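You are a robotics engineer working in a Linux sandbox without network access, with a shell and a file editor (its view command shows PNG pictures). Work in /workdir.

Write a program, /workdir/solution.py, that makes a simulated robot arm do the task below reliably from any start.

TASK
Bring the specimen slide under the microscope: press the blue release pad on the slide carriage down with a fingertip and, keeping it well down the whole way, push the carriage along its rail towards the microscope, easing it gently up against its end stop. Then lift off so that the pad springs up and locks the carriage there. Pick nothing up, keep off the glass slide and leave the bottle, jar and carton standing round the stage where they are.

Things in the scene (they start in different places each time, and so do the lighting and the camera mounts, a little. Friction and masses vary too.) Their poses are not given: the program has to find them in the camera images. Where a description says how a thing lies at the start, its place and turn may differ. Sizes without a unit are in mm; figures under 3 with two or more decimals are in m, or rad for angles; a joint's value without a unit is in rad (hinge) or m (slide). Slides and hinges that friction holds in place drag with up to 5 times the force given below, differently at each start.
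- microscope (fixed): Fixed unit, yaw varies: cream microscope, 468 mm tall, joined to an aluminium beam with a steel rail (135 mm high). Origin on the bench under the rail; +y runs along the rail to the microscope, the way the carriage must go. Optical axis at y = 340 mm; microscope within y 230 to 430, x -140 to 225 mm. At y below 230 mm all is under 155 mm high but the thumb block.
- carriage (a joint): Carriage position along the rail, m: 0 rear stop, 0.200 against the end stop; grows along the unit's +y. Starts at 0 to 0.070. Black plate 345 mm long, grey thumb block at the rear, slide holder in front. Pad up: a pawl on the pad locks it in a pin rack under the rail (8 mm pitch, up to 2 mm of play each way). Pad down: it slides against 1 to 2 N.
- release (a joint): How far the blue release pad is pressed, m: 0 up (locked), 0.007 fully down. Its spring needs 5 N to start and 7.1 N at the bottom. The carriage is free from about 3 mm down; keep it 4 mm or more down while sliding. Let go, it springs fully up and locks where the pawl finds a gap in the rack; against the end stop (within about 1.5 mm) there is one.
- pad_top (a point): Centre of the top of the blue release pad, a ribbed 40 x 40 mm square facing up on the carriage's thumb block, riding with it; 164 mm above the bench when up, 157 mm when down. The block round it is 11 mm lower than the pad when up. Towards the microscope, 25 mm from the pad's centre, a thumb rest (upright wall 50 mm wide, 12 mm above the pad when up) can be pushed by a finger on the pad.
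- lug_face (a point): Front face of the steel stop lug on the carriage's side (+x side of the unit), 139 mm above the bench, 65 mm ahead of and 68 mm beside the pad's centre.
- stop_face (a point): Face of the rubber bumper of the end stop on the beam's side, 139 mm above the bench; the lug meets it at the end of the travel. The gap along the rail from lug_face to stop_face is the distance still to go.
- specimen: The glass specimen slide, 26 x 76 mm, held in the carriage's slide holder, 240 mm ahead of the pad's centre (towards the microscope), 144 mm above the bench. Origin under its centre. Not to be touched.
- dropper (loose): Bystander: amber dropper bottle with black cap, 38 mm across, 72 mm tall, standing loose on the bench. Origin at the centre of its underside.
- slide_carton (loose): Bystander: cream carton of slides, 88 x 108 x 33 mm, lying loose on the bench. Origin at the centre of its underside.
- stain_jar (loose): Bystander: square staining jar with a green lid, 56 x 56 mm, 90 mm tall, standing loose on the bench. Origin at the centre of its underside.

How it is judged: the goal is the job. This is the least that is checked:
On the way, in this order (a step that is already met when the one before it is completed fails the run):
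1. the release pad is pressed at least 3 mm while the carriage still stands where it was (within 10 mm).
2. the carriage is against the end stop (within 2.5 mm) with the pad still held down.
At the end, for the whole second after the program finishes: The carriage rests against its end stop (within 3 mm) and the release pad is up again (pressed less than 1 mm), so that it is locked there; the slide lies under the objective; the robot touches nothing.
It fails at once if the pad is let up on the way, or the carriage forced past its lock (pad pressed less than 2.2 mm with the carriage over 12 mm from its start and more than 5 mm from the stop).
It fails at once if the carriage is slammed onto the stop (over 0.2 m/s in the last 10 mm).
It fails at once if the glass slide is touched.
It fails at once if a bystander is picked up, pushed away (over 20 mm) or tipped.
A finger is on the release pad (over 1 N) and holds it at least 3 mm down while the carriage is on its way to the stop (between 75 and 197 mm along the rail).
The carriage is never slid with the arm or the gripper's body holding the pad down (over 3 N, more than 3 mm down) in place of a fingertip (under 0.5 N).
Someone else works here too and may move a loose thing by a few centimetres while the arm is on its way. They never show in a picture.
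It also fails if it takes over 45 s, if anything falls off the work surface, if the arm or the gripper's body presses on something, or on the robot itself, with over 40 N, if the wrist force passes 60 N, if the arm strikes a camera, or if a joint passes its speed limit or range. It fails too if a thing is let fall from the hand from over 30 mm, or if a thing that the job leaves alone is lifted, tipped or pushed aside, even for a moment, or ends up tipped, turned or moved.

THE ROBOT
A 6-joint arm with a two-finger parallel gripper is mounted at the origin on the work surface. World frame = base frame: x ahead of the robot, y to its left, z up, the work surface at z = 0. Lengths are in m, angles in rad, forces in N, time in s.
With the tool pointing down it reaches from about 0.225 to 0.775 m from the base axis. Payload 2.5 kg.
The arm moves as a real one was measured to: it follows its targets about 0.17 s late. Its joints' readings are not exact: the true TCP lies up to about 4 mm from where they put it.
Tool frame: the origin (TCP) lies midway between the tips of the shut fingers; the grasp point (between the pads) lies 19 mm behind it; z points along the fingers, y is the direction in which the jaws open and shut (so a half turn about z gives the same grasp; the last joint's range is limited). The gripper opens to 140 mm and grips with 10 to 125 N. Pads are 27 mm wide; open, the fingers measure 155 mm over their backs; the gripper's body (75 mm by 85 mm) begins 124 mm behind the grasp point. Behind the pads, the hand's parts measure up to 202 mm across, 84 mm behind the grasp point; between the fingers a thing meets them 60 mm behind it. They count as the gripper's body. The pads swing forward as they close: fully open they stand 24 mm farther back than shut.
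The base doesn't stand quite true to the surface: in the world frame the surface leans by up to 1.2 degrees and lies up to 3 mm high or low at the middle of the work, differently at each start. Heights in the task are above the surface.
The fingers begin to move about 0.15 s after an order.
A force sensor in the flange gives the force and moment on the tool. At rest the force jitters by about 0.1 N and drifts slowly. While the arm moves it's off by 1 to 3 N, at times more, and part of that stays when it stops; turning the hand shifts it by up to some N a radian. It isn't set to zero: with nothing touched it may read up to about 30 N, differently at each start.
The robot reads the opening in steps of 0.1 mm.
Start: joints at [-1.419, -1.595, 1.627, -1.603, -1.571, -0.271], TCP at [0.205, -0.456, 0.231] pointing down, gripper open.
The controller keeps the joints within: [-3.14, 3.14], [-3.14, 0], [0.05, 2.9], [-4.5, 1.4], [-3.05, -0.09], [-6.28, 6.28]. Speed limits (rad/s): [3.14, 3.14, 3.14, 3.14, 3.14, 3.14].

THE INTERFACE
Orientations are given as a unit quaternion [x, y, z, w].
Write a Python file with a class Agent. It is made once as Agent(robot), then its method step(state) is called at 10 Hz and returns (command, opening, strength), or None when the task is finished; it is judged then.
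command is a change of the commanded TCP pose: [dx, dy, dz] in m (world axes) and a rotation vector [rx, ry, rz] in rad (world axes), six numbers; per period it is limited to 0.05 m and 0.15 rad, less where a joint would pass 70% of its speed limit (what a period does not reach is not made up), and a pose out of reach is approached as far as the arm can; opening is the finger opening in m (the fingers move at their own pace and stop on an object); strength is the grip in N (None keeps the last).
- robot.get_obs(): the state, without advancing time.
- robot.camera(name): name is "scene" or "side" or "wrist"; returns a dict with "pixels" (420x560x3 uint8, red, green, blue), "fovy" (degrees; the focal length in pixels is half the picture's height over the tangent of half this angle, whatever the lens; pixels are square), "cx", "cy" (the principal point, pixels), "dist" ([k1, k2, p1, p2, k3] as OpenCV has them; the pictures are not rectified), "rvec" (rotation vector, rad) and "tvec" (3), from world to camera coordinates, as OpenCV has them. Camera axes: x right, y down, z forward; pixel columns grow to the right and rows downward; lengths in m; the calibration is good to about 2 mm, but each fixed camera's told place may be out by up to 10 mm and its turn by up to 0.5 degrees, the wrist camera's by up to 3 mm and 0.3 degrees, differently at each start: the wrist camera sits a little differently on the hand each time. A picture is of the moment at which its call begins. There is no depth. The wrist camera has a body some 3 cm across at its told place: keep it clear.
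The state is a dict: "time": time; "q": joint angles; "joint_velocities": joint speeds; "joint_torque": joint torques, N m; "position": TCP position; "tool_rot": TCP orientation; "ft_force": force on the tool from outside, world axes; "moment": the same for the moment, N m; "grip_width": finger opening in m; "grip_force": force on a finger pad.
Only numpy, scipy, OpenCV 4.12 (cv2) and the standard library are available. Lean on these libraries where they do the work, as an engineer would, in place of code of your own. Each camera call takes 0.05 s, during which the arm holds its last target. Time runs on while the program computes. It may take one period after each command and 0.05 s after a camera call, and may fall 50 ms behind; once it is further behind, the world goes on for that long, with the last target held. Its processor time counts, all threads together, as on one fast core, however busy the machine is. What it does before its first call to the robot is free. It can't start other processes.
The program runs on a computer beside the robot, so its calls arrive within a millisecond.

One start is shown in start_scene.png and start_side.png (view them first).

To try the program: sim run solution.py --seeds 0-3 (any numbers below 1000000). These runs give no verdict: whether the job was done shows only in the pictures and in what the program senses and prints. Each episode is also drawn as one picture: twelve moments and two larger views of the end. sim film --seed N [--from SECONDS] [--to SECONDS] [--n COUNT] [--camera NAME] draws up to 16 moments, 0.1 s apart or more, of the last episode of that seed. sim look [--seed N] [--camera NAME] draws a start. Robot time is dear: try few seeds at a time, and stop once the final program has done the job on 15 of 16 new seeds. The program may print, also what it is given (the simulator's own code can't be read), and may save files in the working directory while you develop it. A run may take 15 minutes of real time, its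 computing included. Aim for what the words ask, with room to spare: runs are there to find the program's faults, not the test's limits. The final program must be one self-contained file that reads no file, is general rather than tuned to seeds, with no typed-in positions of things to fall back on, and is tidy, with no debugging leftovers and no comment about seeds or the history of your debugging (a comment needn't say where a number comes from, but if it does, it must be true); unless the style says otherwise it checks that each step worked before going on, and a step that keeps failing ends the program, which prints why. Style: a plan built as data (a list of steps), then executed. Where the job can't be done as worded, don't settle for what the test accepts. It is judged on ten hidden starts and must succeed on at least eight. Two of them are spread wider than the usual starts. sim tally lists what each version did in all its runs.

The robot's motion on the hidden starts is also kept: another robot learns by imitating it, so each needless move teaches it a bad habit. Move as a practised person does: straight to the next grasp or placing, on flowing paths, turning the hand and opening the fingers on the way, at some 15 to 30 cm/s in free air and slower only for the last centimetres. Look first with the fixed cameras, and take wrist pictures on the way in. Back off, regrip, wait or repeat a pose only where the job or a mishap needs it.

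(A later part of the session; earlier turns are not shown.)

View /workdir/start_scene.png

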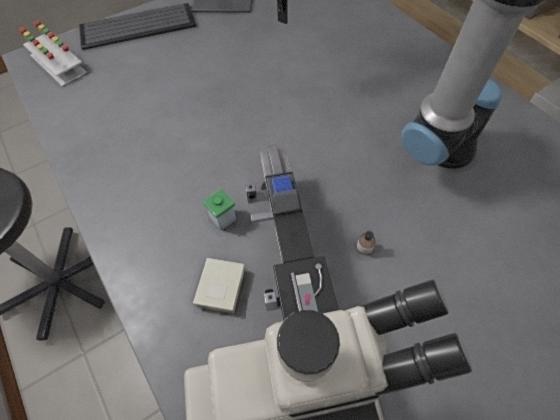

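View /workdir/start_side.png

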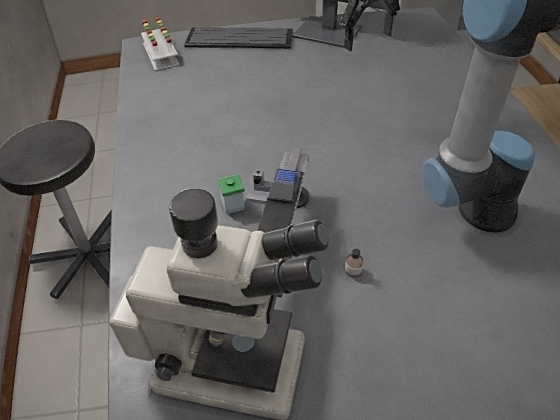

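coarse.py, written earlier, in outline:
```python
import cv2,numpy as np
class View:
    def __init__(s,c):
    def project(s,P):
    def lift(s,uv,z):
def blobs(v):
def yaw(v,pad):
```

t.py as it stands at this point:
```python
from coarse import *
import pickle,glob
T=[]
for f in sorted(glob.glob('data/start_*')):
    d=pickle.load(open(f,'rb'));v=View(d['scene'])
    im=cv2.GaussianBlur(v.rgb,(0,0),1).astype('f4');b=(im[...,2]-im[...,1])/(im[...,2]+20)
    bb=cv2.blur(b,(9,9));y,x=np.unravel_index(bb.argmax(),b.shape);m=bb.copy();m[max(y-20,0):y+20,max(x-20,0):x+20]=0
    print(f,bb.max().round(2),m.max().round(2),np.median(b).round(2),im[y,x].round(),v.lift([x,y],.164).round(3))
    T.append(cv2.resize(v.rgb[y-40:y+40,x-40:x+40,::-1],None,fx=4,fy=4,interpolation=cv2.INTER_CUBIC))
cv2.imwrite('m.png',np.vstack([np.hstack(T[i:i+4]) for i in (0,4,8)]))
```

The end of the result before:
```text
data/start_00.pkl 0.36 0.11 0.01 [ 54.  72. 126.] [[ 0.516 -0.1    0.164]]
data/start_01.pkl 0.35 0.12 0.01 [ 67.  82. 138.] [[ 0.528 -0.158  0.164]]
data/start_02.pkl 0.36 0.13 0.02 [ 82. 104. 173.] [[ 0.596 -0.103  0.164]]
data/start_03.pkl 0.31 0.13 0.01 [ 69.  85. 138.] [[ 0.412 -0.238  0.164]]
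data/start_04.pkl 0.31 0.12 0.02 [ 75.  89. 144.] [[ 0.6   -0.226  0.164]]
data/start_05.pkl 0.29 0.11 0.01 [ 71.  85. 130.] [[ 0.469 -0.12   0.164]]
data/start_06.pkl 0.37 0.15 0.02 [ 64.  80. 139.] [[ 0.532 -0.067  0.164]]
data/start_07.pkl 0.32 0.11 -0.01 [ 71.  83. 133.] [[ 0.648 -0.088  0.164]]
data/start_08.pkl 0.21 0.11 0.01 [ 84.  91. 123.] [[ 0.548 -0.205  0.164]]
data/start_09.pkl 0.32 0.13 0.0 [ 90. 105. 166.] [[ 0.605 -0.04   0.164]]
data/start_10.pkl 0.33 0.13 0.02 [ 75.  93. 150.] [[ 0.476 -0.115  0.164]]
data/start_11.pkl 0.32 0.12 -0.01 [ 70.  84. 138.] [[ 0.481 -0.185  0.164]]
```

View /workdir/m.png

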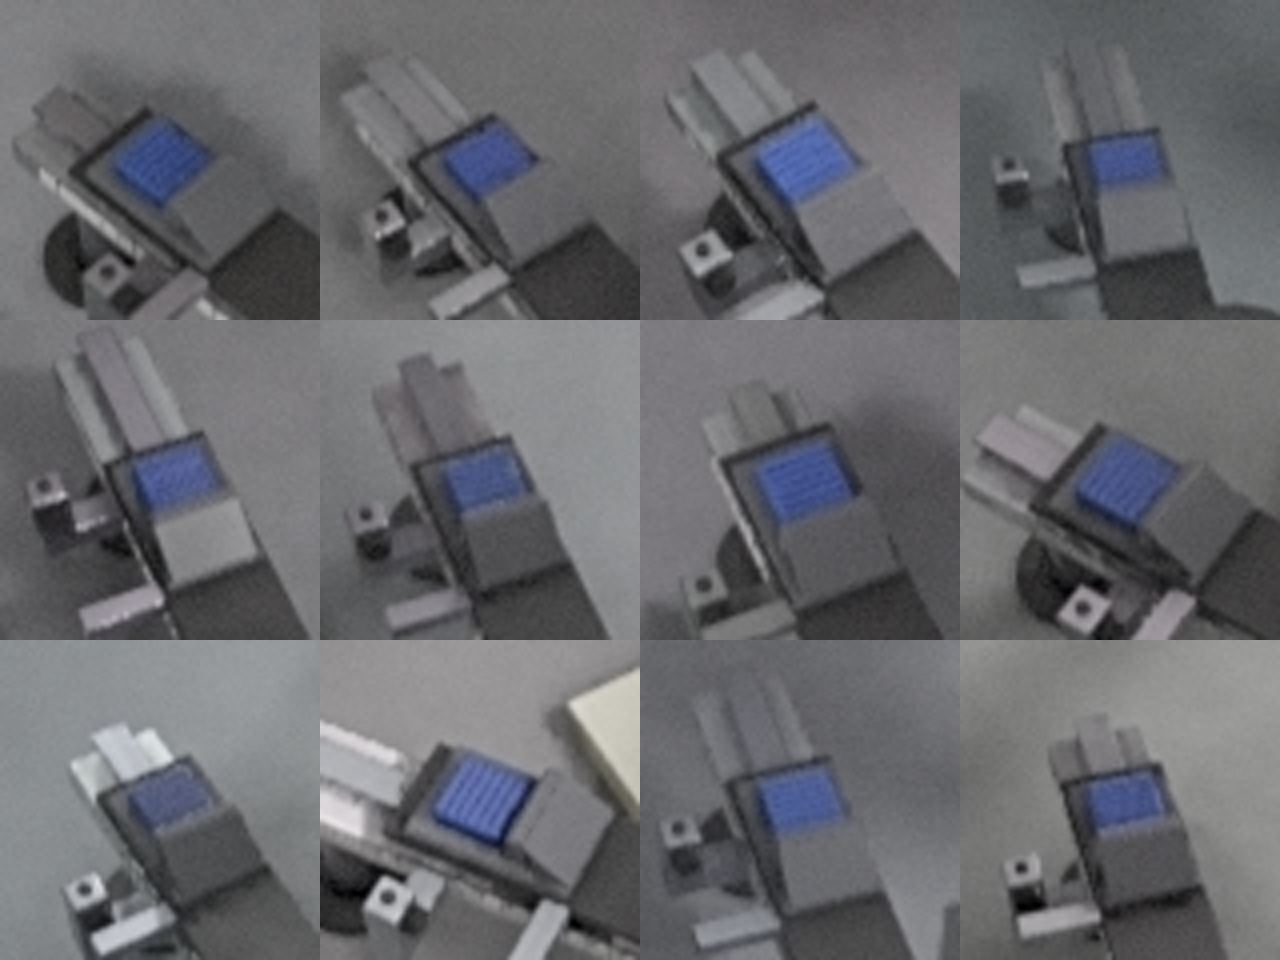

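```bash
cd /workdir; cat > probe2.py <<'E'
import pickle, glob, numpy as np, time
from scipy.spatial.transform import Rotation as Rot
E
sed '/^if __name__/,$d' coarse.py >> probe2.py; cat >> probe2.py <<'E'
def pad(v):
    im=v.rgb.astype('f4');b=cv2.blur((im[...,2]-im[...,1]-.5*np.abs(im[...,1]-im[...,0]))/(im[...,2]+20),(11,11))
    y,x=np.unravel_index(b.argmax(),b.shape);return v.lift([x,y],.164)[0]
class Agent:
    def __init__(s, r): s.r=r; s.g=s.run()
    def step(s, st):
        s.st=st; return next(s.g,None)
    def run(s):
        log=[];c=s.r.camera('scene');v=View(c);p=pad(v);a,_=yaw(v,p)
        p0=s.st['position'].copy();R0=Rot.from_quat(s.st['tool_rot']);R1=Rot.from_euler('z',a)*Rot.from_euler('x',np.pi)
        rv=(R1*R0.inv()).as_rotvec();cur=p0;cr=0;N=24
        p3=p+[0,0,.035];p2=p+[0,0,.16];p1=p0+(p2-p0)*.4+[0,0,.04]
        for i in range(1,N+5):
            t=min(i/N,1);u=t*t*(3-2*t);q=(1-u)**3*p0+3*u*(1-u)**2*p1+3*u*u*(1-u)*p2+u**3*p3
            t=min(i/N/.7,1);r=t*t*(3-2*t)
            if i>=10 and i%2==0: st=s.r.get_obs();log.append((st,s.r.camera('wrist')))
            yield np.r_[q-cur,rv*(r-cr)],0.0,60
            cur=q;cr=r
        pickle.dump(dict(scene=c,log=log,p=p,a=a),open(f'/workdir/data/appr_{int(p[0]*1e3)}_{int(-p[1]*1e3)}.pkl','wb'));print(p,a,[round(l[0]['time'],2) for l in log])
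E
sim run probe2.py --seeds 0-5; ls data
```

```text
seed 0: ran (4.65 s)
  peaks (forces smoothed over 0.04 s; joint_speed as a share of its limit): {'wrist_N': 1.22, 'joint_speed': 0.14}
  printed:
    [ 0.40947553 -0.23657775  0.164     ] -0.3490658503988659 [0.95, 1.2, 1.45, 1.7, 1.95, 2.2, 2.45, 2.7, 2.95, 3.2]
seed 1: ran (4.65 s)
  peaks (forces smoothed over 0.04 s; joint_speed as a share of its limit): {'wrist_N': 2.04, 'joint_speed': 0.26}
  printed:
    [ 0.59431731 -0.101426    0.164     ] -0.017453292519943295 [0.95, 1.2, 1.45, 1.7, 1.95, 2.2, 2.45, 2.7, 2.95, 3.2]
seed 2: ran (4.65 s)
  peaks (forces smoothed over 0.04 s; joint_speed as a share of its limit): {'wrist_N': 1.72, 'joint_speed': 0.22}
  printed:
    [ 0.52655694 -0.1565272   0.164     ] 0.05235987755982989 [0.95, 1.2, 1.45, 1.7, 1.95, 2.2, 2.45, 2.7, 2.95, 3.2]
seed 3: ran (4.65 s)
  peaks (forces smoothed over 0.04 s; joint_speed as a share of its limit): {'wrist_N': 1.85, 'joint_speed': 0.24}
  printed:
    [ 0.51646665 -0.09995095  0.164     ] 0.19198621771937624 [0.95, 1.2, 1.45, 1.7, 1.95, 2.2, 2.45, 2.7, 2.95, 3.2]
seed 4: ran (4.65 s)
  peaks (forces smoothed over 0.04 s; joint_speed as a share of its limit): {'wrist_N': 1.69, 'joint_speed': 0.22}
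  printed:
    [ 0.46926781 -0.12004142  0.164     ] -0.2617993877991494 [0.95, 1.2, 1.45, 1.7, 1.95, 2.2, 2.45, 2.7, 2.95, 3.2]
seed 5: ran (4.65 s)
  peaks (forces smoothed over 0.04 s; joint_speed as a share of its limit): {'wrist_N': 1.75, 'joint_speed': 0.21}
  printed:
    [ 0.59637211 -0.22721035  0.164     ] -0.03490658503988659 [0.95, 1.2, 1.45, 1.7, 1.95, 2.2, 2.45, 2.7, 2.95, 3.2]
seed 0 drawn, picture: /workdir/pics/film_18_0.png
seed 1 drawn, picture: /workdir/pics/film_18_1.png
seed 2 drawn, picture: /workdir/pics/film_18_2.png
seed 3 drawn, picture: /workdir/pics/film_18_3.png
seed 4 drawn, picture: /workdir/pics/film_18_4.png
seed 5 drawn, picture: /workdir/pics/film_18_5.png
6 run
appr_409_236.pkl
appr_469_120.pkl
appr_516_99.pkl
appr_526_156.pkl
appr_594_101.pkl
appr_596_227.pkl
start_00.pkl
start_01.pkl
start_02.pkl
start_03.pkl
start_04.pkl
start_05.pkl
start_06.pkl
start_07.pkl
start_08.pkl
start_09.pkl
start_10.pkl
start_11.pkl
```

```bash
cd /workdir; python3 -c "
import pickle,cv2,numpy as np,glob
F=sorted(glob.glob('data/appr*'))
cv2.imwrite('m.png',np.vstack([np.hstack([pickle.load(open(f,'rb'))['log'][i][1]['pixels'][...,::-1] for i in (1,3,5,9)]) for f in F[::2]]))
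d=pickle.load(open(F[2],'rb'))
for s,c in d['log']: print((s['position']-d['p']).round(3),s['grip_width'],s['ft_force'].round(1))
"
```

View /workdir/m.png

View /workdir/pics/film_18_3.png

```text
[-0.217 -0.25   0.109] 0.0 [ 2.  -0.1 -0.1]
[-0.168 -0.194  0.121] 0.0 [ 0.8 -0.9 -0.5]
[-0.12  -0.139  0.126] 0.0 [ 2.3 -0.9  0.9]
[-0.076 -0.088  0.122] 0.0 [ 1.4 -0.3  2. ]
[-0.041 -0.047  0.109] 0.0 [ 1.8 -2.1  0.9]
[-0.017 -0.02   0.089] 0.0 [0.9 1.  0.2]
[-0.005 -0.006  0.066] 0.0 [ 1.4 -0.3  0.3]
[-0.001 -0.001  0.047] 0.0 [ 1.   0.1 -0.9]
[-0.    -0.     0.037] 0.0 [ 1.3  0.1 -0.1]
[-0.    -0.     0.035] 0.0 [2.  0.1 0.4]
```

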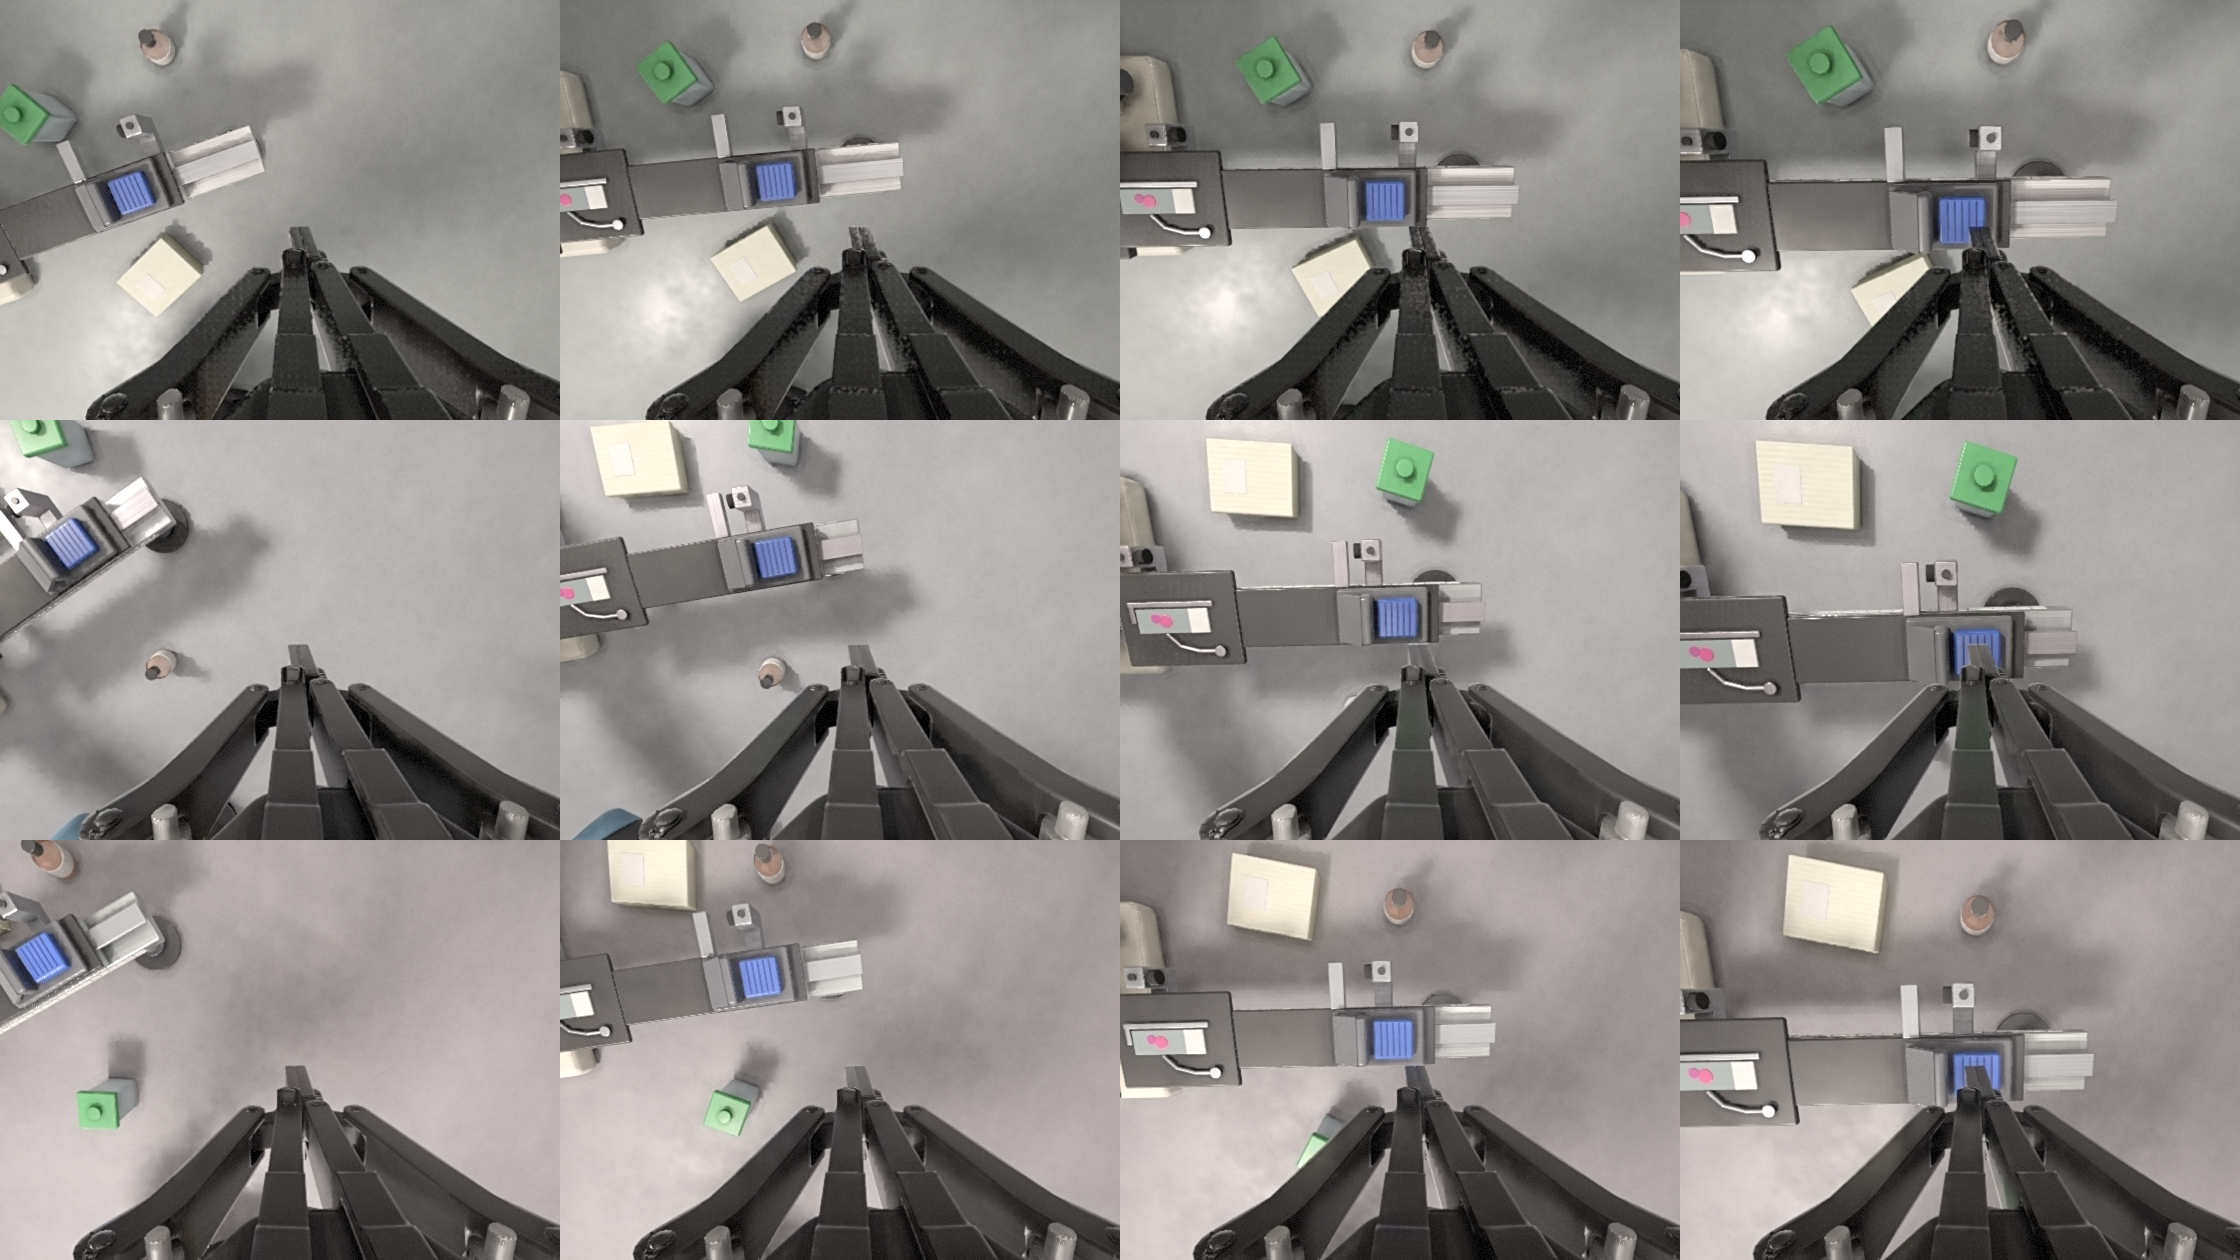

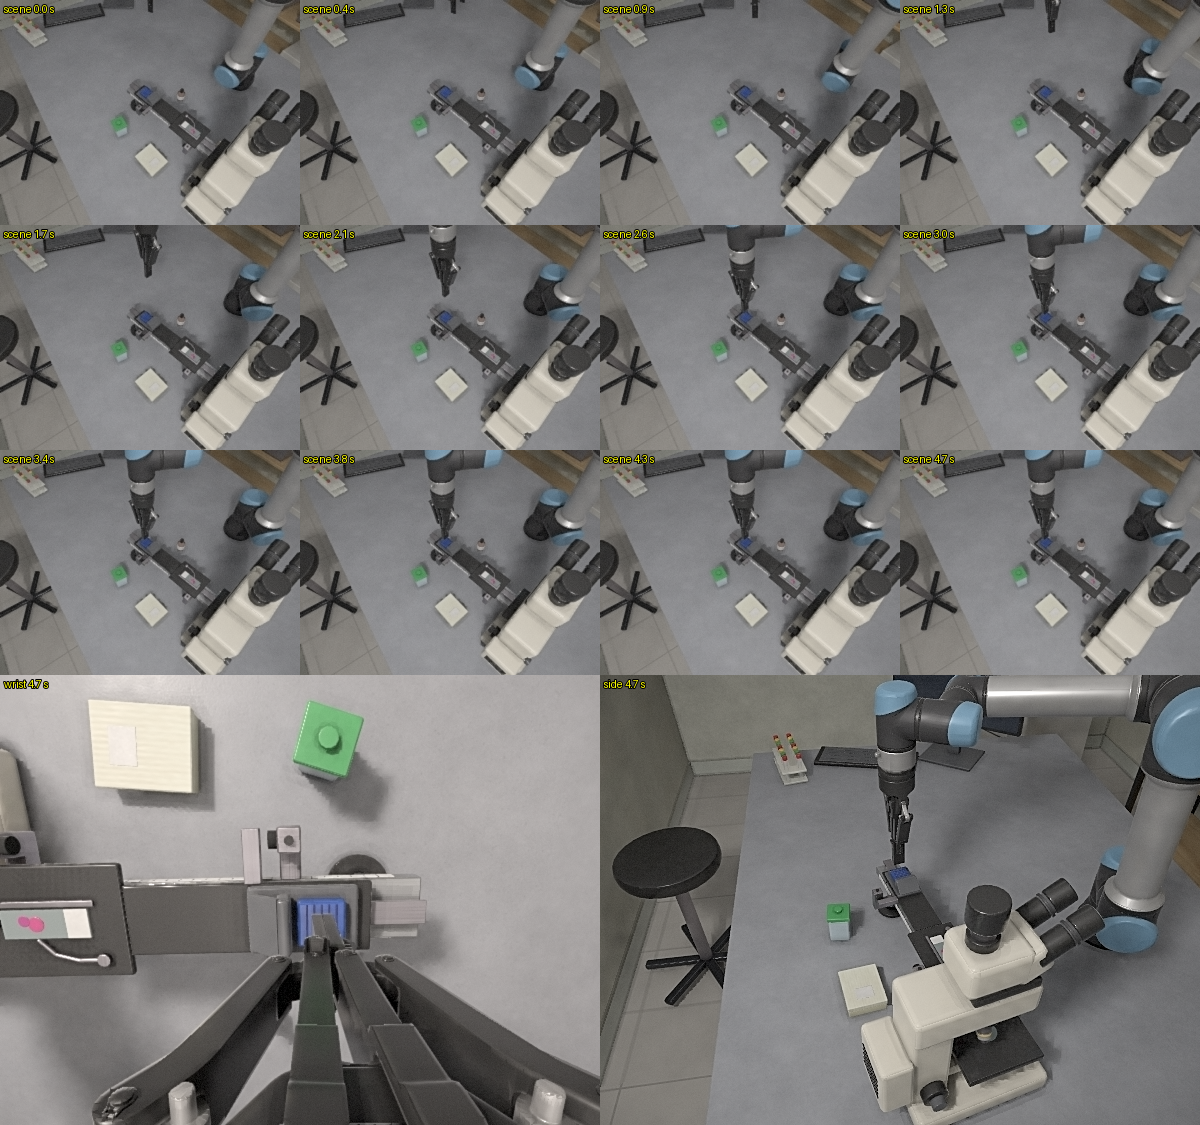

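```bash
cd /workdir; cat > t.py <<'E'
from coarse import *
import pickle,glob
np.set_printoptions(precision=4,suppress=True)
def padpx(v):
    im=cv2.GaussianBlur(v.rgb,(0,0),.8).astype('f4');b=(im[...,2]-im[...,1]-.5*np.abs(im[...,1]-im[...,0]))/(im[...,2]+20)
    m=(b>.5*cv2.blur(b,(21,21)).max()).astype('u1');c=max(cv2.findContours(m,0,1)[0],key=cv2.contourArea)
    r=cv2.minAreaRect((v.lift(c,.164)[:,:2]*1e3).astype('f4'));return r
def ortho(v,p,a,z,res=.0003):
    Y,X=np.meshgrid(np.arange(.31,-.14,-res),np.arange(.09,-.06,-res))
    P=np.stack([p[0]+np.cos(a)*X-np.sin(a)*Y,p[1]+np.sin(a)*X+np.cos(a)*Y,0*X+z],-1)
    im=cv2.remap(v.rgb[...,::-1],v.project(P).astype('f4'),None,cv2.INTER_CUBIC)
    for y in range(-140,310,10):
        u=int((.31-y/1e3)/res);cv2.line(im,(u,0),(u,8),(0,0,255));
        if y%20==0:cv2.putText(im,str(y),(u-12,22),0,.4,(0,0,255))
    for x in range(-60,90,10):
        u=int((.09-x/1e3)/res);cv2.line(im,(1490,u),(1500,u),(0,0,255));cv2.putText(im,str(x),(1460,u+4),0,.4,(0,0,255))
    return im
I=[]
for f in sorted(glob.glob('data/appr_*')):
    d=pickle.load(open(f,'rb'));print(f,np.degrees(d['a']))
    for i in range(1,7):
        v=View(d['log'][i][1]);r=padpx(v);print(i,np.round(r[0],1),np.round(r[1],1),round((r[2]+45)%90-45,1))
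        if i==5: I.append(ortho(v,np.array(r[0])/1e3,np.radians((r[2]+45)%90-45),.142))
cv2.imwrite('m.png',np.vstack(I[:3]));cv2.imwrite('m2.png',np.vstack(I[3:]))
E
python3 t.py
```

View /workdir/m.png

View /workdir/m2.png

```text
data/appr_409_236.pkl -20.0
1 [ 421.7 -223.9] [55.3 43. ] -19.1
2 [ 421.  -224.8] [51.  42.5] -19.8
3 [ 419.9 -226.9] [45.7 42.5] -19.5
4 [ 419.6 -226.7] [44.7 41.9] -21.0
5 [ 420.2 -227.6] [42.6 41.9] -20.1
6 [ 419.5 -227. ] [44.4 41.4] -20.0
data/appr_469_120.pkl -14.999999999999998
1 [ 476.2 -111.1] [49.5 43.2] -16.1
2 [ 476.2 -111.4] [46.  42.8] -14.9
3 [ 476.  -111.3] [43.3 42.7] -15.8
4 [ 476.1 -110.9] [42.3 41.7] -16.1
5 [ 476.1 -110.5] [41.6 42. ] -15.1
6 [ 476.3 -110.7] [41.6 41.4] -15.0
data/appr_516_99.pkl 11.0
1 [ 509.1 -102. ] [42.6 55.1] 13.5
2 [ 510.2 -101.9] [42.1 50.9] 12.2
3 [ 510.7 -102.9] [42.1 46.2] 12.3
4 [ 510.7 -102.5] [42.3 45.2] 12.3
5 [ 511.3 -102.1] [41.8 44.6] 10.9
6 [ 511.9 -101.7] [42.4 44.9] 15.5
data/appr_526_156.pkl 3.0000000000000004
1 [ 520.5 -167.7] [43.2 54.4] 3.2
2 [ 521.4 -169.9] [42.5 45.8] 2.9
3 [ 521.7 -169.4] [42.3 44.4] 2.1
4 [ 521.7 -168.9] [42.1 43. ] 1.8
5 [ 522.7 -169.4] [41.9 42.2] 2.5
6 [ 522.7 -168.4] [41.8 42.9] 2.3
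data/appr_594_101.pkl -1.0
1 [587.4 -99.8] [58.4 44.8] -0.7
2 [587.4 -99.8] [54.3 43.4] -0.4
3 [ 587.4 -100.4] [50.4 42.6] -0.5
4 [ 587.1 -102.4] [44.5 42.8] -1.3
5 [ 587.8 -101.3] [46.7 42.9] -1.1
6 [ 587.8 -100.9] [46.7 42.8] -1.0
data/appr_596_227.pkl -2.0
1 [ 587.9 -223. ] [52.1 43.1] -6.4
2 [ 589.3 -223.4] [46.2 42. ] -7.2
3 [ 590.5 -221.7] [44.7 41.7] -5.7
4 [ 591.4 -220.9] [43.9 41.7] -3.5
5 [ 591.8 -220.9] [42.6 41.9] -6.0
6 [ 592.2 -220.8] [41.8 41.9] -5.2
```

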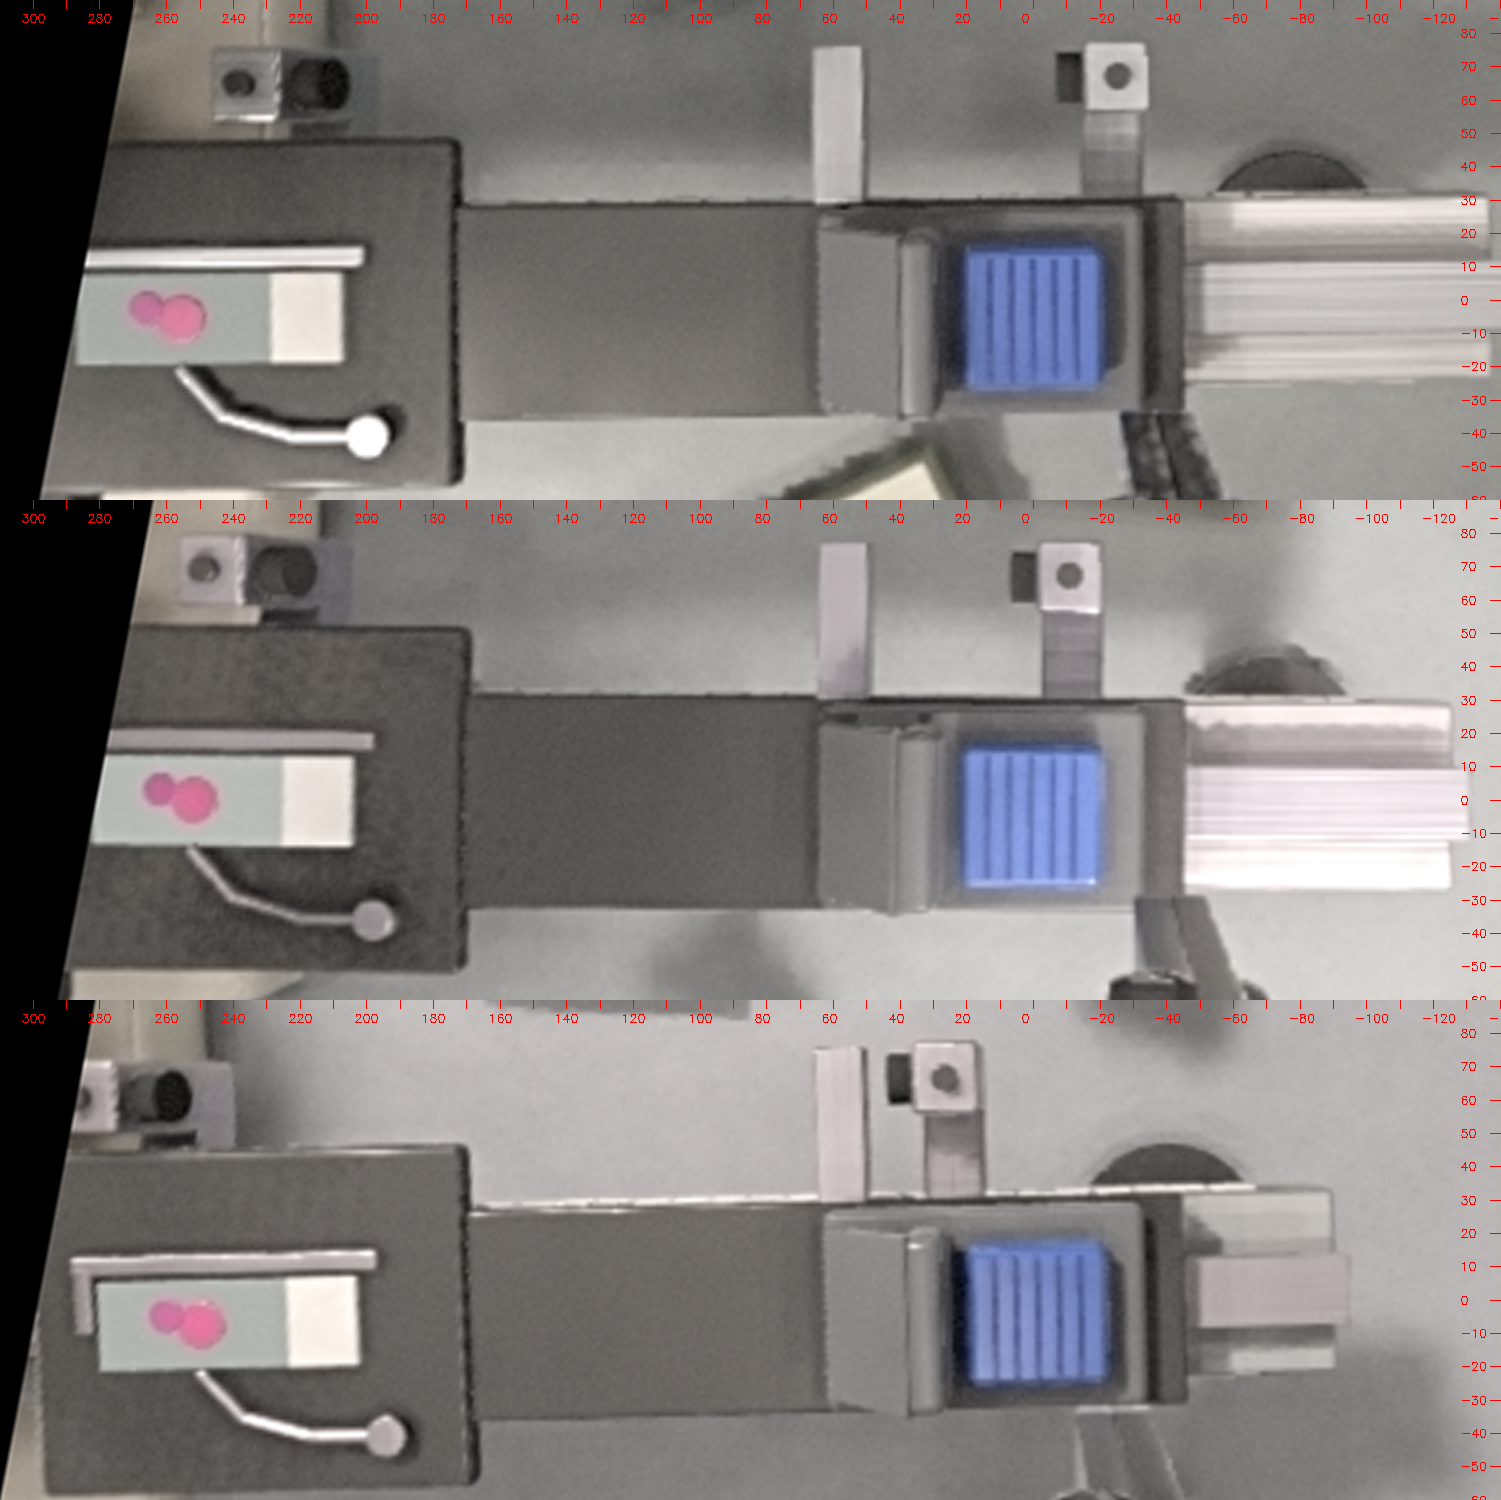

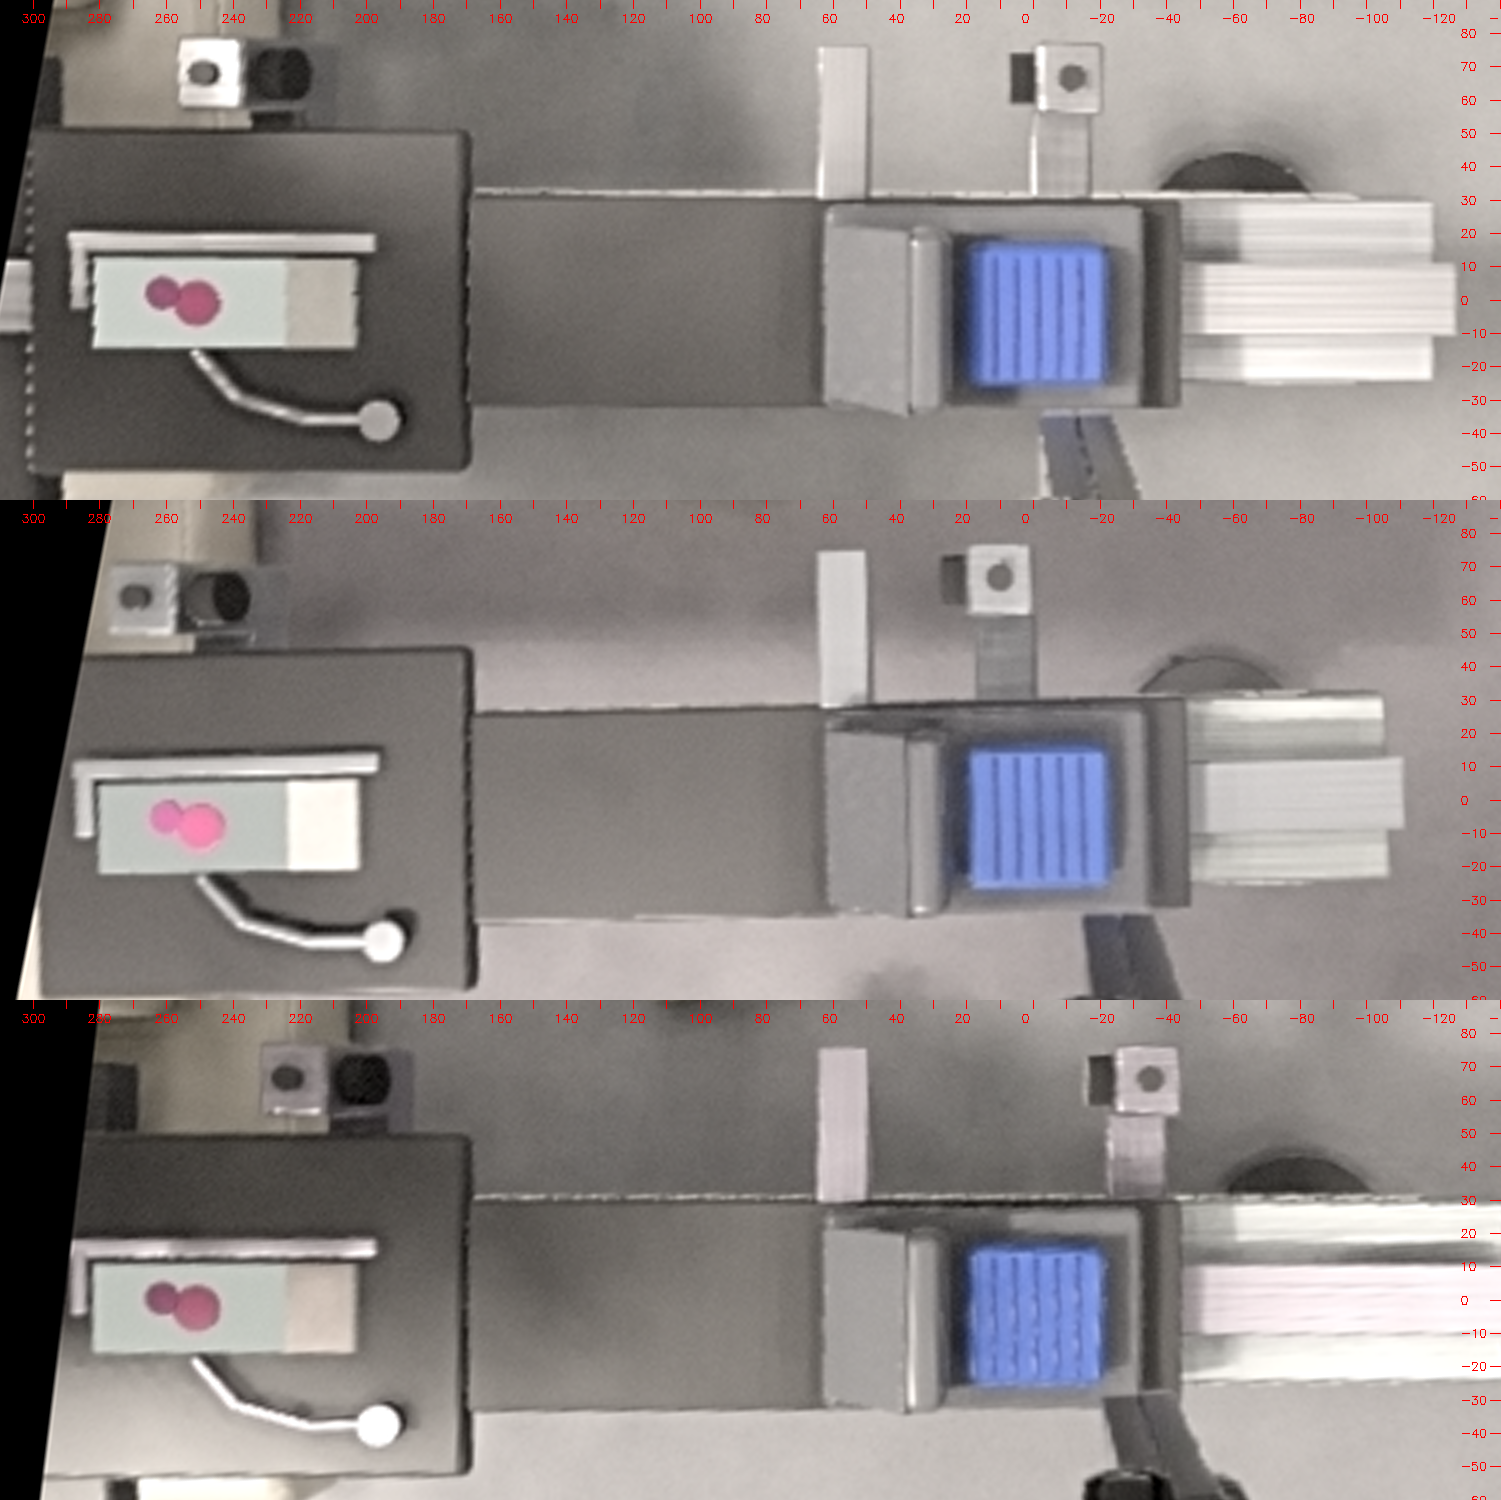

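```bash
cd /workdir; cat > vis.py <<'E'
from dataclasses import dataclass, replace

import cv2
import numpy as np
from scipy.spatial.transform import Rotation

MM = 0.001
UP = np.array([0.0, 0.0, 1.0])

# The carriage: x across the rail, y along it from the pad's centre, z above the bench.
PAD_Z, PAD_SIZE, PAD_STROKE = 164 * MM, 40 * MM, 7 * MM
PLATE_Z = 142 * MM
SLIDE_Z, SLIDE_REAR_Y, SLIDE_WIDTH = 144 * MM, 202 * MM, 26 * MM
TRAVEL = 200 * MM
# Screw heads on the two stop posts; y is with the carriage against that stop.
SCREW_X, SCREW_Z = 68 * MM, 154 * MM
REAR_SCREW_Y, END_SCREW_Y = 32 * MM, 82 * MM


class StepFailed(Exception):
    """A step did not have the effect it should have had."""


@dataclass(frozen=True)
class Carriage:
    pad: np.ndarray          # centre of the pad's top, world
    yaw: float               # turn of the unit about the vertical

    @property
    def across(self):
        return np.array([np.cos(self.yaw), np.sin(self.yaw), 0.0])

    @property
    def along(self):
        return np.cross(UP, self.across)

    def point(self, x, y, z):
        return self.pad + x * self.across + y * self.along + (z - PAD_Z) * UP


class View:
    """A picture with its calibration."""

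    def __init__(self, shot):
        self.rgb = shot["pixels"].astype(np.float32)
        self.grey = np.log(cv2.cvtColor(self.rgb, cv2.COLOR_RGB2GRAY) + 10)
        focal = self.rgb.shape[0] / 2 / np.tan(np.radians(shot["fovy"]) / 2)
        self.matrix = np.array([[focal, 0, shot["cx"]], [0, focal, shot["cy"]], [0, 0, 1]])
        self.dist = np.asarray(shot["dist"], float)
        self.rot = Rotation.from_rotvec(shot["rvec"]).as_matrix()
        self.eye = -self.rot.T @ shot["tvec"]

    def plan(self, image, frame, xs, ys, z, cell=MM):
        """The image resampled on a level rectangle of the frame: columns are x, rows are y."""
        corner = frame.point(xs[0], ys[0], z) - self.eye
        rays = self.rot @ np.column_stack([frame.across * cell, frame.along * cell, corner])
        size = round((xs[1] - xs[0]) / cell) + 1, round((ys[1] - ys[0]) / cell) + 1
        maps = cv2.initUndistortRectifyMap(self.matrix, self.dist, np.linalg.inv(rays),
                                           np.eye(3), size, cv2.CV_32FC1)
        return cv2.remap(image, *maps, cv2.INTER_LINEAR, borderMode=cv2.BORDER_REPLICATE)


def find_pad(view, frame, reach, cell):
    """Centre of the blue square within `reach` of the frame's origin."""
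    span = (-reach, reach)
    rgb = cv2.GaussianBlur(view.plan(view.rgb, frame, span, span, PAD_Z, cell), (3, 3), 0)
    red, green, blue = cv2.split(rgb)
    blueness = (blue - green - 0.5 * np.abs(green - red)) / (blue + 20)
    side = round(0.6 * PAD_SIZE / cell) | 1
    _, peak, _, seed = cv2.minMaxLoc(cv2.blur(blueness, (side, side)))
    mask = cv2.morphologyEx(np.uint8(blueness > peak / 2), cv2.MORPH_CLOSE, np.ones((3, 3)))
    _, labels, stats, centres = cv2.connectedComponentsWithStats(mask)
    blob = labels[seed[1], seed[0]]
    area = stats[blob, cv2.CC_STAT_AREA] * (cell / PAD_SIZE) ** 2
    DBG['pad']=(round(peak,2),round(area,2))
    if peak < 0.08 or not 0.35 < area < 1.6:
        raise StepFailed("the blue pad is not in sight")
    return frame.point(*(centres[blob] * cell - reach), PAD_Z)


def find_heading(view, pad):
    """Rough yaw: the way in which the black plate runs from the pad."""
    def contrast(yaw):
        strip = view.plan(view.grey, Carriage(pad, yaw), (-48 * MM, 48 * MM),
                          (72 * MM, 152 * MM), PLATE_Z, 4 * MM).mean(axis=0)
        return np.r_[strip[:4], strip[-4:]].mean() - strip[6:-6].mean()
    yaws=np.radians(np.arange(-180, 180, 2));sc=np.array([contrast(a) for a in yaws]);b=yaws[sc.argmax()]
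    DBG['head']=(round(sc.max(),2),round(sc[np.cos(yaws-b)<.9].max(),2),round(np.degrees(yaws[np.cos(yaws-b)<.9][sc[np.cos(yaws-b)<.9].argmax()])))
    return b


def best_match(image, template):
    """Column and row of the template's best place in the image, and its score."""
    scores = cv2.matchTemplate(image, template.astype(np.float32), cv2.TM_CCOEFF_NORMED)
    _, score, _, place = cv2.minMaxLoc(scores)
    return *place, score


def aim_at_slide(view, carriage):
    """The carriage with its yaw refined on the near end of the slide, bright on black."""
    cell, reach, lead = 0.5 * MM, 45 * MM, 12 * MM
    x, y = np.meshgrid(np.arange(-52, 53) * cell, np.arange(70) * cell - lead)
    template = (np.abs(x) <= SLIDE_WIDTH / 2) & (y >= 0)
    half = x.max()
    image = view.plan(view.grey, carriage, (-reach - half, reach + half),
                      (SLIDE_REAR_Y - 2 * lead, SLIDE_REAR_Y + y.max() + lead), SLIDE_Z, cell)
    column, row, score = best_match(image, template)
    DBG['slide']=(round(score,2),row*.5-12)
    if score < 0.5:
        raise StepFailed("the slide is not in sight")
    return replace(carriage, yaw=carriage.yaw - np.arcsin((column * cell - reach) / SLIDE_REAR_Y))


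def find_screw(view, carriage, y_from, y_to):
    """y of the dark screw head on a stop post's square steel top."""
    cell, half, play = 0.5 * MM, 7.5 * MM, 4 * MM
    x, y = np.meshgrid(*2 * [np.arange(-15, 16) * cell])
    image = view.plan(view.grey, carriage, (SCREW_X - half - play, SCREW_X + half + play),
                      (y_from - half, y_to + half), SCREW_Z, cell)
    col, row, score = best_match(image, np.hypot(x, y) > 3.8 * MM)
    DBG.setdefault('screw',[]).append((round(score,2),col*.5-4))
    if score < 0.5:
        raise StepFailed("the stop is not in sight")
    return y_from + row * cell
DBG={}
E
cat > t.py <<'E'
from vis import *
import pickle,glob,time
np.set_printoptions(precision=4,suppress=True)
for f in sorted(glob.glob('data/start_*')):
    d=pickle.load(open(f,'rb'))
    for n in ('scene','side'):
        t=time.process_time();v=View(d[n]);DBG.clear()
        try:p=find_pad(v,Carriage(np.array([.5,0,PAD_Z]),0),.45,.003);a=find_heading(v,p)
        except StepFailed as e:p=e
        print(n,p,round(np.degrees(a)),{k:np.array(x).tolist() for k,x in DBG.items()},round(time.process_time()-t,3))
for f in sorted(glob.glob('data/appr_*')):
    d=pickle.load(open(f,'rb'));print(f)
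    for i in range(3,7):
      t=time.process_time();v=View(d['log'][i][1]);DBG.clear()
      try:
        c=Carriage(d['p'],d['a']);p=find_pad(v,c,.07,.001);a=find_heading(v,p);c=aim_at_slide(v,Carriage(p,a));c=aim_at_slide(v,c)
        r=find_screw(v,c,-.06,.04);e=find_screw(v,c,r+.235,r+.265)
        print(i,p,round(np.degrees(a)),np.degrees(c.yaw).round(2),round(r*1e3,1),round((e-r)*1e3,1),{k:np.array(x,float).round(2).tolist() for k,x in DBG.items()},round(time.process_time()-t,3))
      except StepFailed as e: print(i,e,np.degrees(c.yaw).round(2),DBG)
E
OMP_NUM_THREADS=1 python3 t.py
```

```text
scene [ 0.5179 -0.1006  0.164 ] 12 {'pad': [0.3, 1.19], 'head': [0.5600000023841858, 0.1899999976158142, -72.0]} 0.078
side [ 0.5144 -0.1084  0.164 ] 16 {'pad': [0.27, 1.08], 'head': [0.4300000071525574, 0.2199999988079071, -24.0]} 0.069
scene [ 0.5262 -0.1572  0.164 ] 4 {'pad': [0.3, 1.13], 'head': [0.38999998569488525, 0.09000000357627869, -110.0]} 0.07
side [ 0.5395 -0.1558  0.164 ] 12 {'pad': [0.26, 0.86], 'head': [0.3700000047683716, 0.28999999165534973, -26.0]} 0.069
scene [ 0.5957 -0.1031  0.164 ] 0 {'pad': [0.3, 1.13], 'head': [0.4300000071525574, 0.09000000357627869, -74.0]} 0.068
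side [ 0.588  -0.1091  0.164 ] -14 {'pad': [0.26, 0.98], 'head': [0.20000000298023224, 0.11999999731779099, -70.0]} 0.07
scene [ 0.4101 -0.2383  0.164 ] -20 {'pad': [0.27, 1.14], 'head': [0.36000001430511475, 0.07999999821186066, -98.0]} 0.07
side [ 0.4184 -0.2256  0.164 ] 14 {'pad': [0.25, 0.91], 'head': [0.4300000071525574, 0.25999999046325684, -108.0]} 0.07
scene [ 0.5926 -0.2265  0.164 ] -4 {'pad': [0.27, 1.19], 'head': [0.33000001311302185, 0.14000000059604645, -154.0]} 0.07
side [ 0.5894 -0.2187  0.164 ] 38 {'pad': [0.25, 0.92], 'head': [0.41999998688697815, 0.33000001311302185, -42.0]} 0.069
scene [ 0.4684 -0.1211  0.164 ] -16 {'pad': [0.25, 1.15], 'head': [0.46000000834465027, 0.12999999523162842, 168.0]} 0.072
side [ 0.4765 -0.1167  0.164 ] -42 {'pad': [0.22, 0.97], 'head': [0.23999999463558197, 0.12999999523162842, -78.0]} 0.072
scene [ 0.5315 -0.0667  0.164 ] -10 {'pad': [0.31, 1.2], 'head': [0.4699999988079071, 0.25999999046325684, -74.0]} 0.073
side [ 0.5404 -0.0709  0.164 ] -8 {'pad': [0.26, 0.98], 'head': [0.23999999463558197, 0.12999999523162842, -50.0]} 0.07
scene [ 0.6473 -0.0875  0.164 ] 40 {'pad': [0.28, 1.2], 'head': [0.27000001072883606, 0.10000000149011612, -50.0]} 0.07
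side [ 0.6429 -0.0861  0.164 ] 26 {'pad': [0.26, 1.08], 'head': [0.41999998688697815, 0.1599999964237213, -22.0]} 0.072
scene [ 0.544 -0.205  0.164] -6 {'pad': [0.18, 1.02], 'head': [0.14000000059604645, 0.12999999523162842, -48.0]} 0.074
side [ 0.529  -0.2202  0.164 ] -8 {'pad': [0.18, 0.86], 'head': [0.1899999976158142, 0.17000000178813934, -38.0]} 0.07
scene [ 0.6045 -0.0414  0.164 ] 32 {'pad': [0.28, 1.24], 'head': [0.36000001430511475, 0.3400000035762787, -94.0]} 0.065
side [ 0.6159 -0.0254  0.164 ] 34 {'pad': [0.24, 1.06], 'head': [0.4000000059604645, 0.23000000417232513, -44.0]} 0.068
scene [ 0.4764 -0.1171  0.164 ] -16 {'pad': [0.27, 1.17], 'head': [0.38999998569488525, 0.18000000715255737, 56.0]} 0.069
side [ 0.4748 -0.1127  0.164 ] -36 {'pad': [0.22, 0.94], 'head': [0.1599999964237213, 0.14000000059604645, -86.0]} 0.066
scene [ 0.4793 -0.186   0.164 ] -16 {'pad': [0.28, 1.12], 'head': [0.20999999344348907, 0.05999999865889549, -90.0]} 0.07
side [ 0.4903 -0.1889  0.164 ] -8 {'pad': [0.21, 0.85], 'head': [0.1899999976158142, 0.1599999964237213, -84.0]} 0.068
data/appr_409_236.pkl
3 [ 0.4198 -0.2272  0.164 ] -18 -19.13 -25.5 254.0 {'pad': [0.26, 1.15], 'head': [0.34, 0.32, 80.0], 'slide': [0.84, 5.5], 'screw': [[0.93, -0.5], [0.67, 1.5]]} 0.076
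4 the slide is not in sight -20.0 {'pad': (0.26, np.float64(1.14)), 'head': (np.float32(0.53), np.float32(0.4), 72), 'slide': (0.42, -12.0)}
5 the slide is not in sight -20.0 {'pad': (0.27, np.float64(1.1)), 'head': (np.float32(0.61), np.float32(0.54), 106), 'slide': (0.5, -12.0)}
6 the slide is not in sight -20.0 {'pad': (0.27, np.float64(1.11)), 'head': (np.float32(0.87), np.float32(0.61), 106), 'slide': (0.47, 1.5)}
data/appr_469_120.pkl
3 the stop is not in sight -15.28 {'pad': (0.26, np.float64(1.12)), 'head': (np.float32(0.54), np.float32(0.19), -156), 'slide': (0.91, 2.5), 'screw': [(0.91, 0.0), (0.49, -1.0)]}
4 [ 0.4758 -0.1109  0.164 ] -14 -15.13 -10.0 249.5 {'pad': [0.25, 1.1], 'head': [0.53, 0.34, 118.0], 'slide': [0.9, 2.0], 'screw': [[0.92, 0.0], [0.65, 1.0]]} 0.088
5 [ 0.4759 -0.1108  0.164 ] -16 -15.15 -10.5 250.0 {'pad': [0.25, 1.1], 'head': [0.52, 0.37, 116.0], 'slide': [0.9, 1.5], 'screw': [[0.93, -0.5], [0.82, 1.0]]} 0.08
6 the slide is not in sight -15.0 {'pad': (0.25, np.float64(1.05)), 'head': (np.float32(0.57), np.float32(0.51), -14), 'slide': (0.43, 12.0)}
data/appr_516_99.pkl
3 the stop is not in sight 12.0 {'pad': (0.25, np.float64(1.16)), 'head': (np.float32(0.37), np.float32(0.15), 162), 'slide': (0.88, 1.0), 'screw': [(0.85, 0.0), (0.19, -4.0)]}
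4 the stop is not in sight 12.28 {'pad': (0.25, np.float64(1.16)), 'head': (np.float32(0.36), np.float32(0.3), 128), 'slide': (0.87, 0.0), 'screw': [(0.86, -0.5), (0.47, 2.5)]}
5 the stop is not in sight 94.39 {'pad': (0.25, np.float64(1.15)), 'head': (np.float32(0.58), np.float32(0.37), 14), 'slide': (0.61, -12.0), 'screw': [(0.4, -1.5)]}
6 the stop is not in sight 85.83 {'pad': (0.25, np.float64(0.95)), 'head': (np.float32(0.78), np.float32(0.37), 16), 'slide': (0.53, 4.5), 'screw': [(0.39, -4.0)]}
data/appr_526_156.pkl
3 the slide is not in sight 3.0 {'pad': (0.27, np.float64(1.1)), 'head': (np.float32(0.14), np.float32(0.12), 76), 'slide': (0.28, -12.0)}
4 the slide is not in sight 3.0 {'pad': (0.28, np.float64(1.11)), 'head': (np.float32(0.37), np.float32(0.12), -136), 'slide': (0.47, 12.0)}
5 the stop is not in sight 83.25 {'pad': (0.28, np.float64(1.08)), 'head': (np.float32(0.52), np.float32(0.35), 120), 'slide': (0.67, -12.0), 'screw': [(0.4, -0.5)]}
6 the stop is not in sight 76.58 {'pad': (0.28, np.float64(0.95)), 'head': (np.float32(0.69), np.float32(0.46), 136), 'slide': (0.57, -12.0), 'screw': [(0.4, 0.0)]}
data/appr_594_101.pkl
3 the stop is not in sight 0.14 {'pad': (0.26, np.float64(1.22)), 'head': (np.float32(0.27), np.float32(0.26), 72), 'slide': (0.88, 1.0), 'screw': [(0.88, 0.0), (0.1, -2.5)]}
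4 [ 0.5873 -0.1025  0.164 ] 2 0.58 9.0 248.0 {'pad': [0.26, 1.15], 'head': [0.32, 0.3, 116.0], 'slide': [0.86, 1.0], 'screw': [[0.92, -0.5], [0.61, 1.5]]} 0.058
5 the stop is not in sight 80.84 {'pad': (0.26, np.float64(1.15)), 'head': (np.float32(0.48), np.float32(0.32), 2), 'slide': (0.66, -12.0), 'screw': [(0.39, -4.0)]}
6 the stop is not in sight 73.7 {'pad': (0.26, np.float64(1.02)), 'head': (np.float32(0.87), np.float32(0.42), 122), 'slide': (0.51, -12.0), 'screw': [(0.38, -4.0)]}
data/appr_596_227.pkl
3 [ 0.5904 -0.222   0.164 ] -8 -6.01 -34.0 250.0 {'pad': [0.27, 1.11], 'head': [0.27, 0.15, -160.0], 'slide': [0.81, 1.5], 'screw': [[0.92, -1.5], [0.83, 0.0]]} 0.056
4 the stop is not in sight 108.16 {'pad': (0.27, np.float64(1.1)), 'head': (np.float32(0.56), np.float32(0.22), -6), 'slide': (0.6, 12.0), 'screw': [(0.42, 0.5)]}
5 the slide is not in sight -2.0 {'pad': (0.27, np.float64(1.07)), 'head': (np.float32(0.54), np.float32(0.52), 72), 'slide': (0.45, -7.5)}
6 the slide is not in sight 53.59 {'pad': (0.27, np.float64(0.93)), 'head': (np.float32(0.83), np.float32(0.63), 128), 'slide': (0.39, 12.0)}
```

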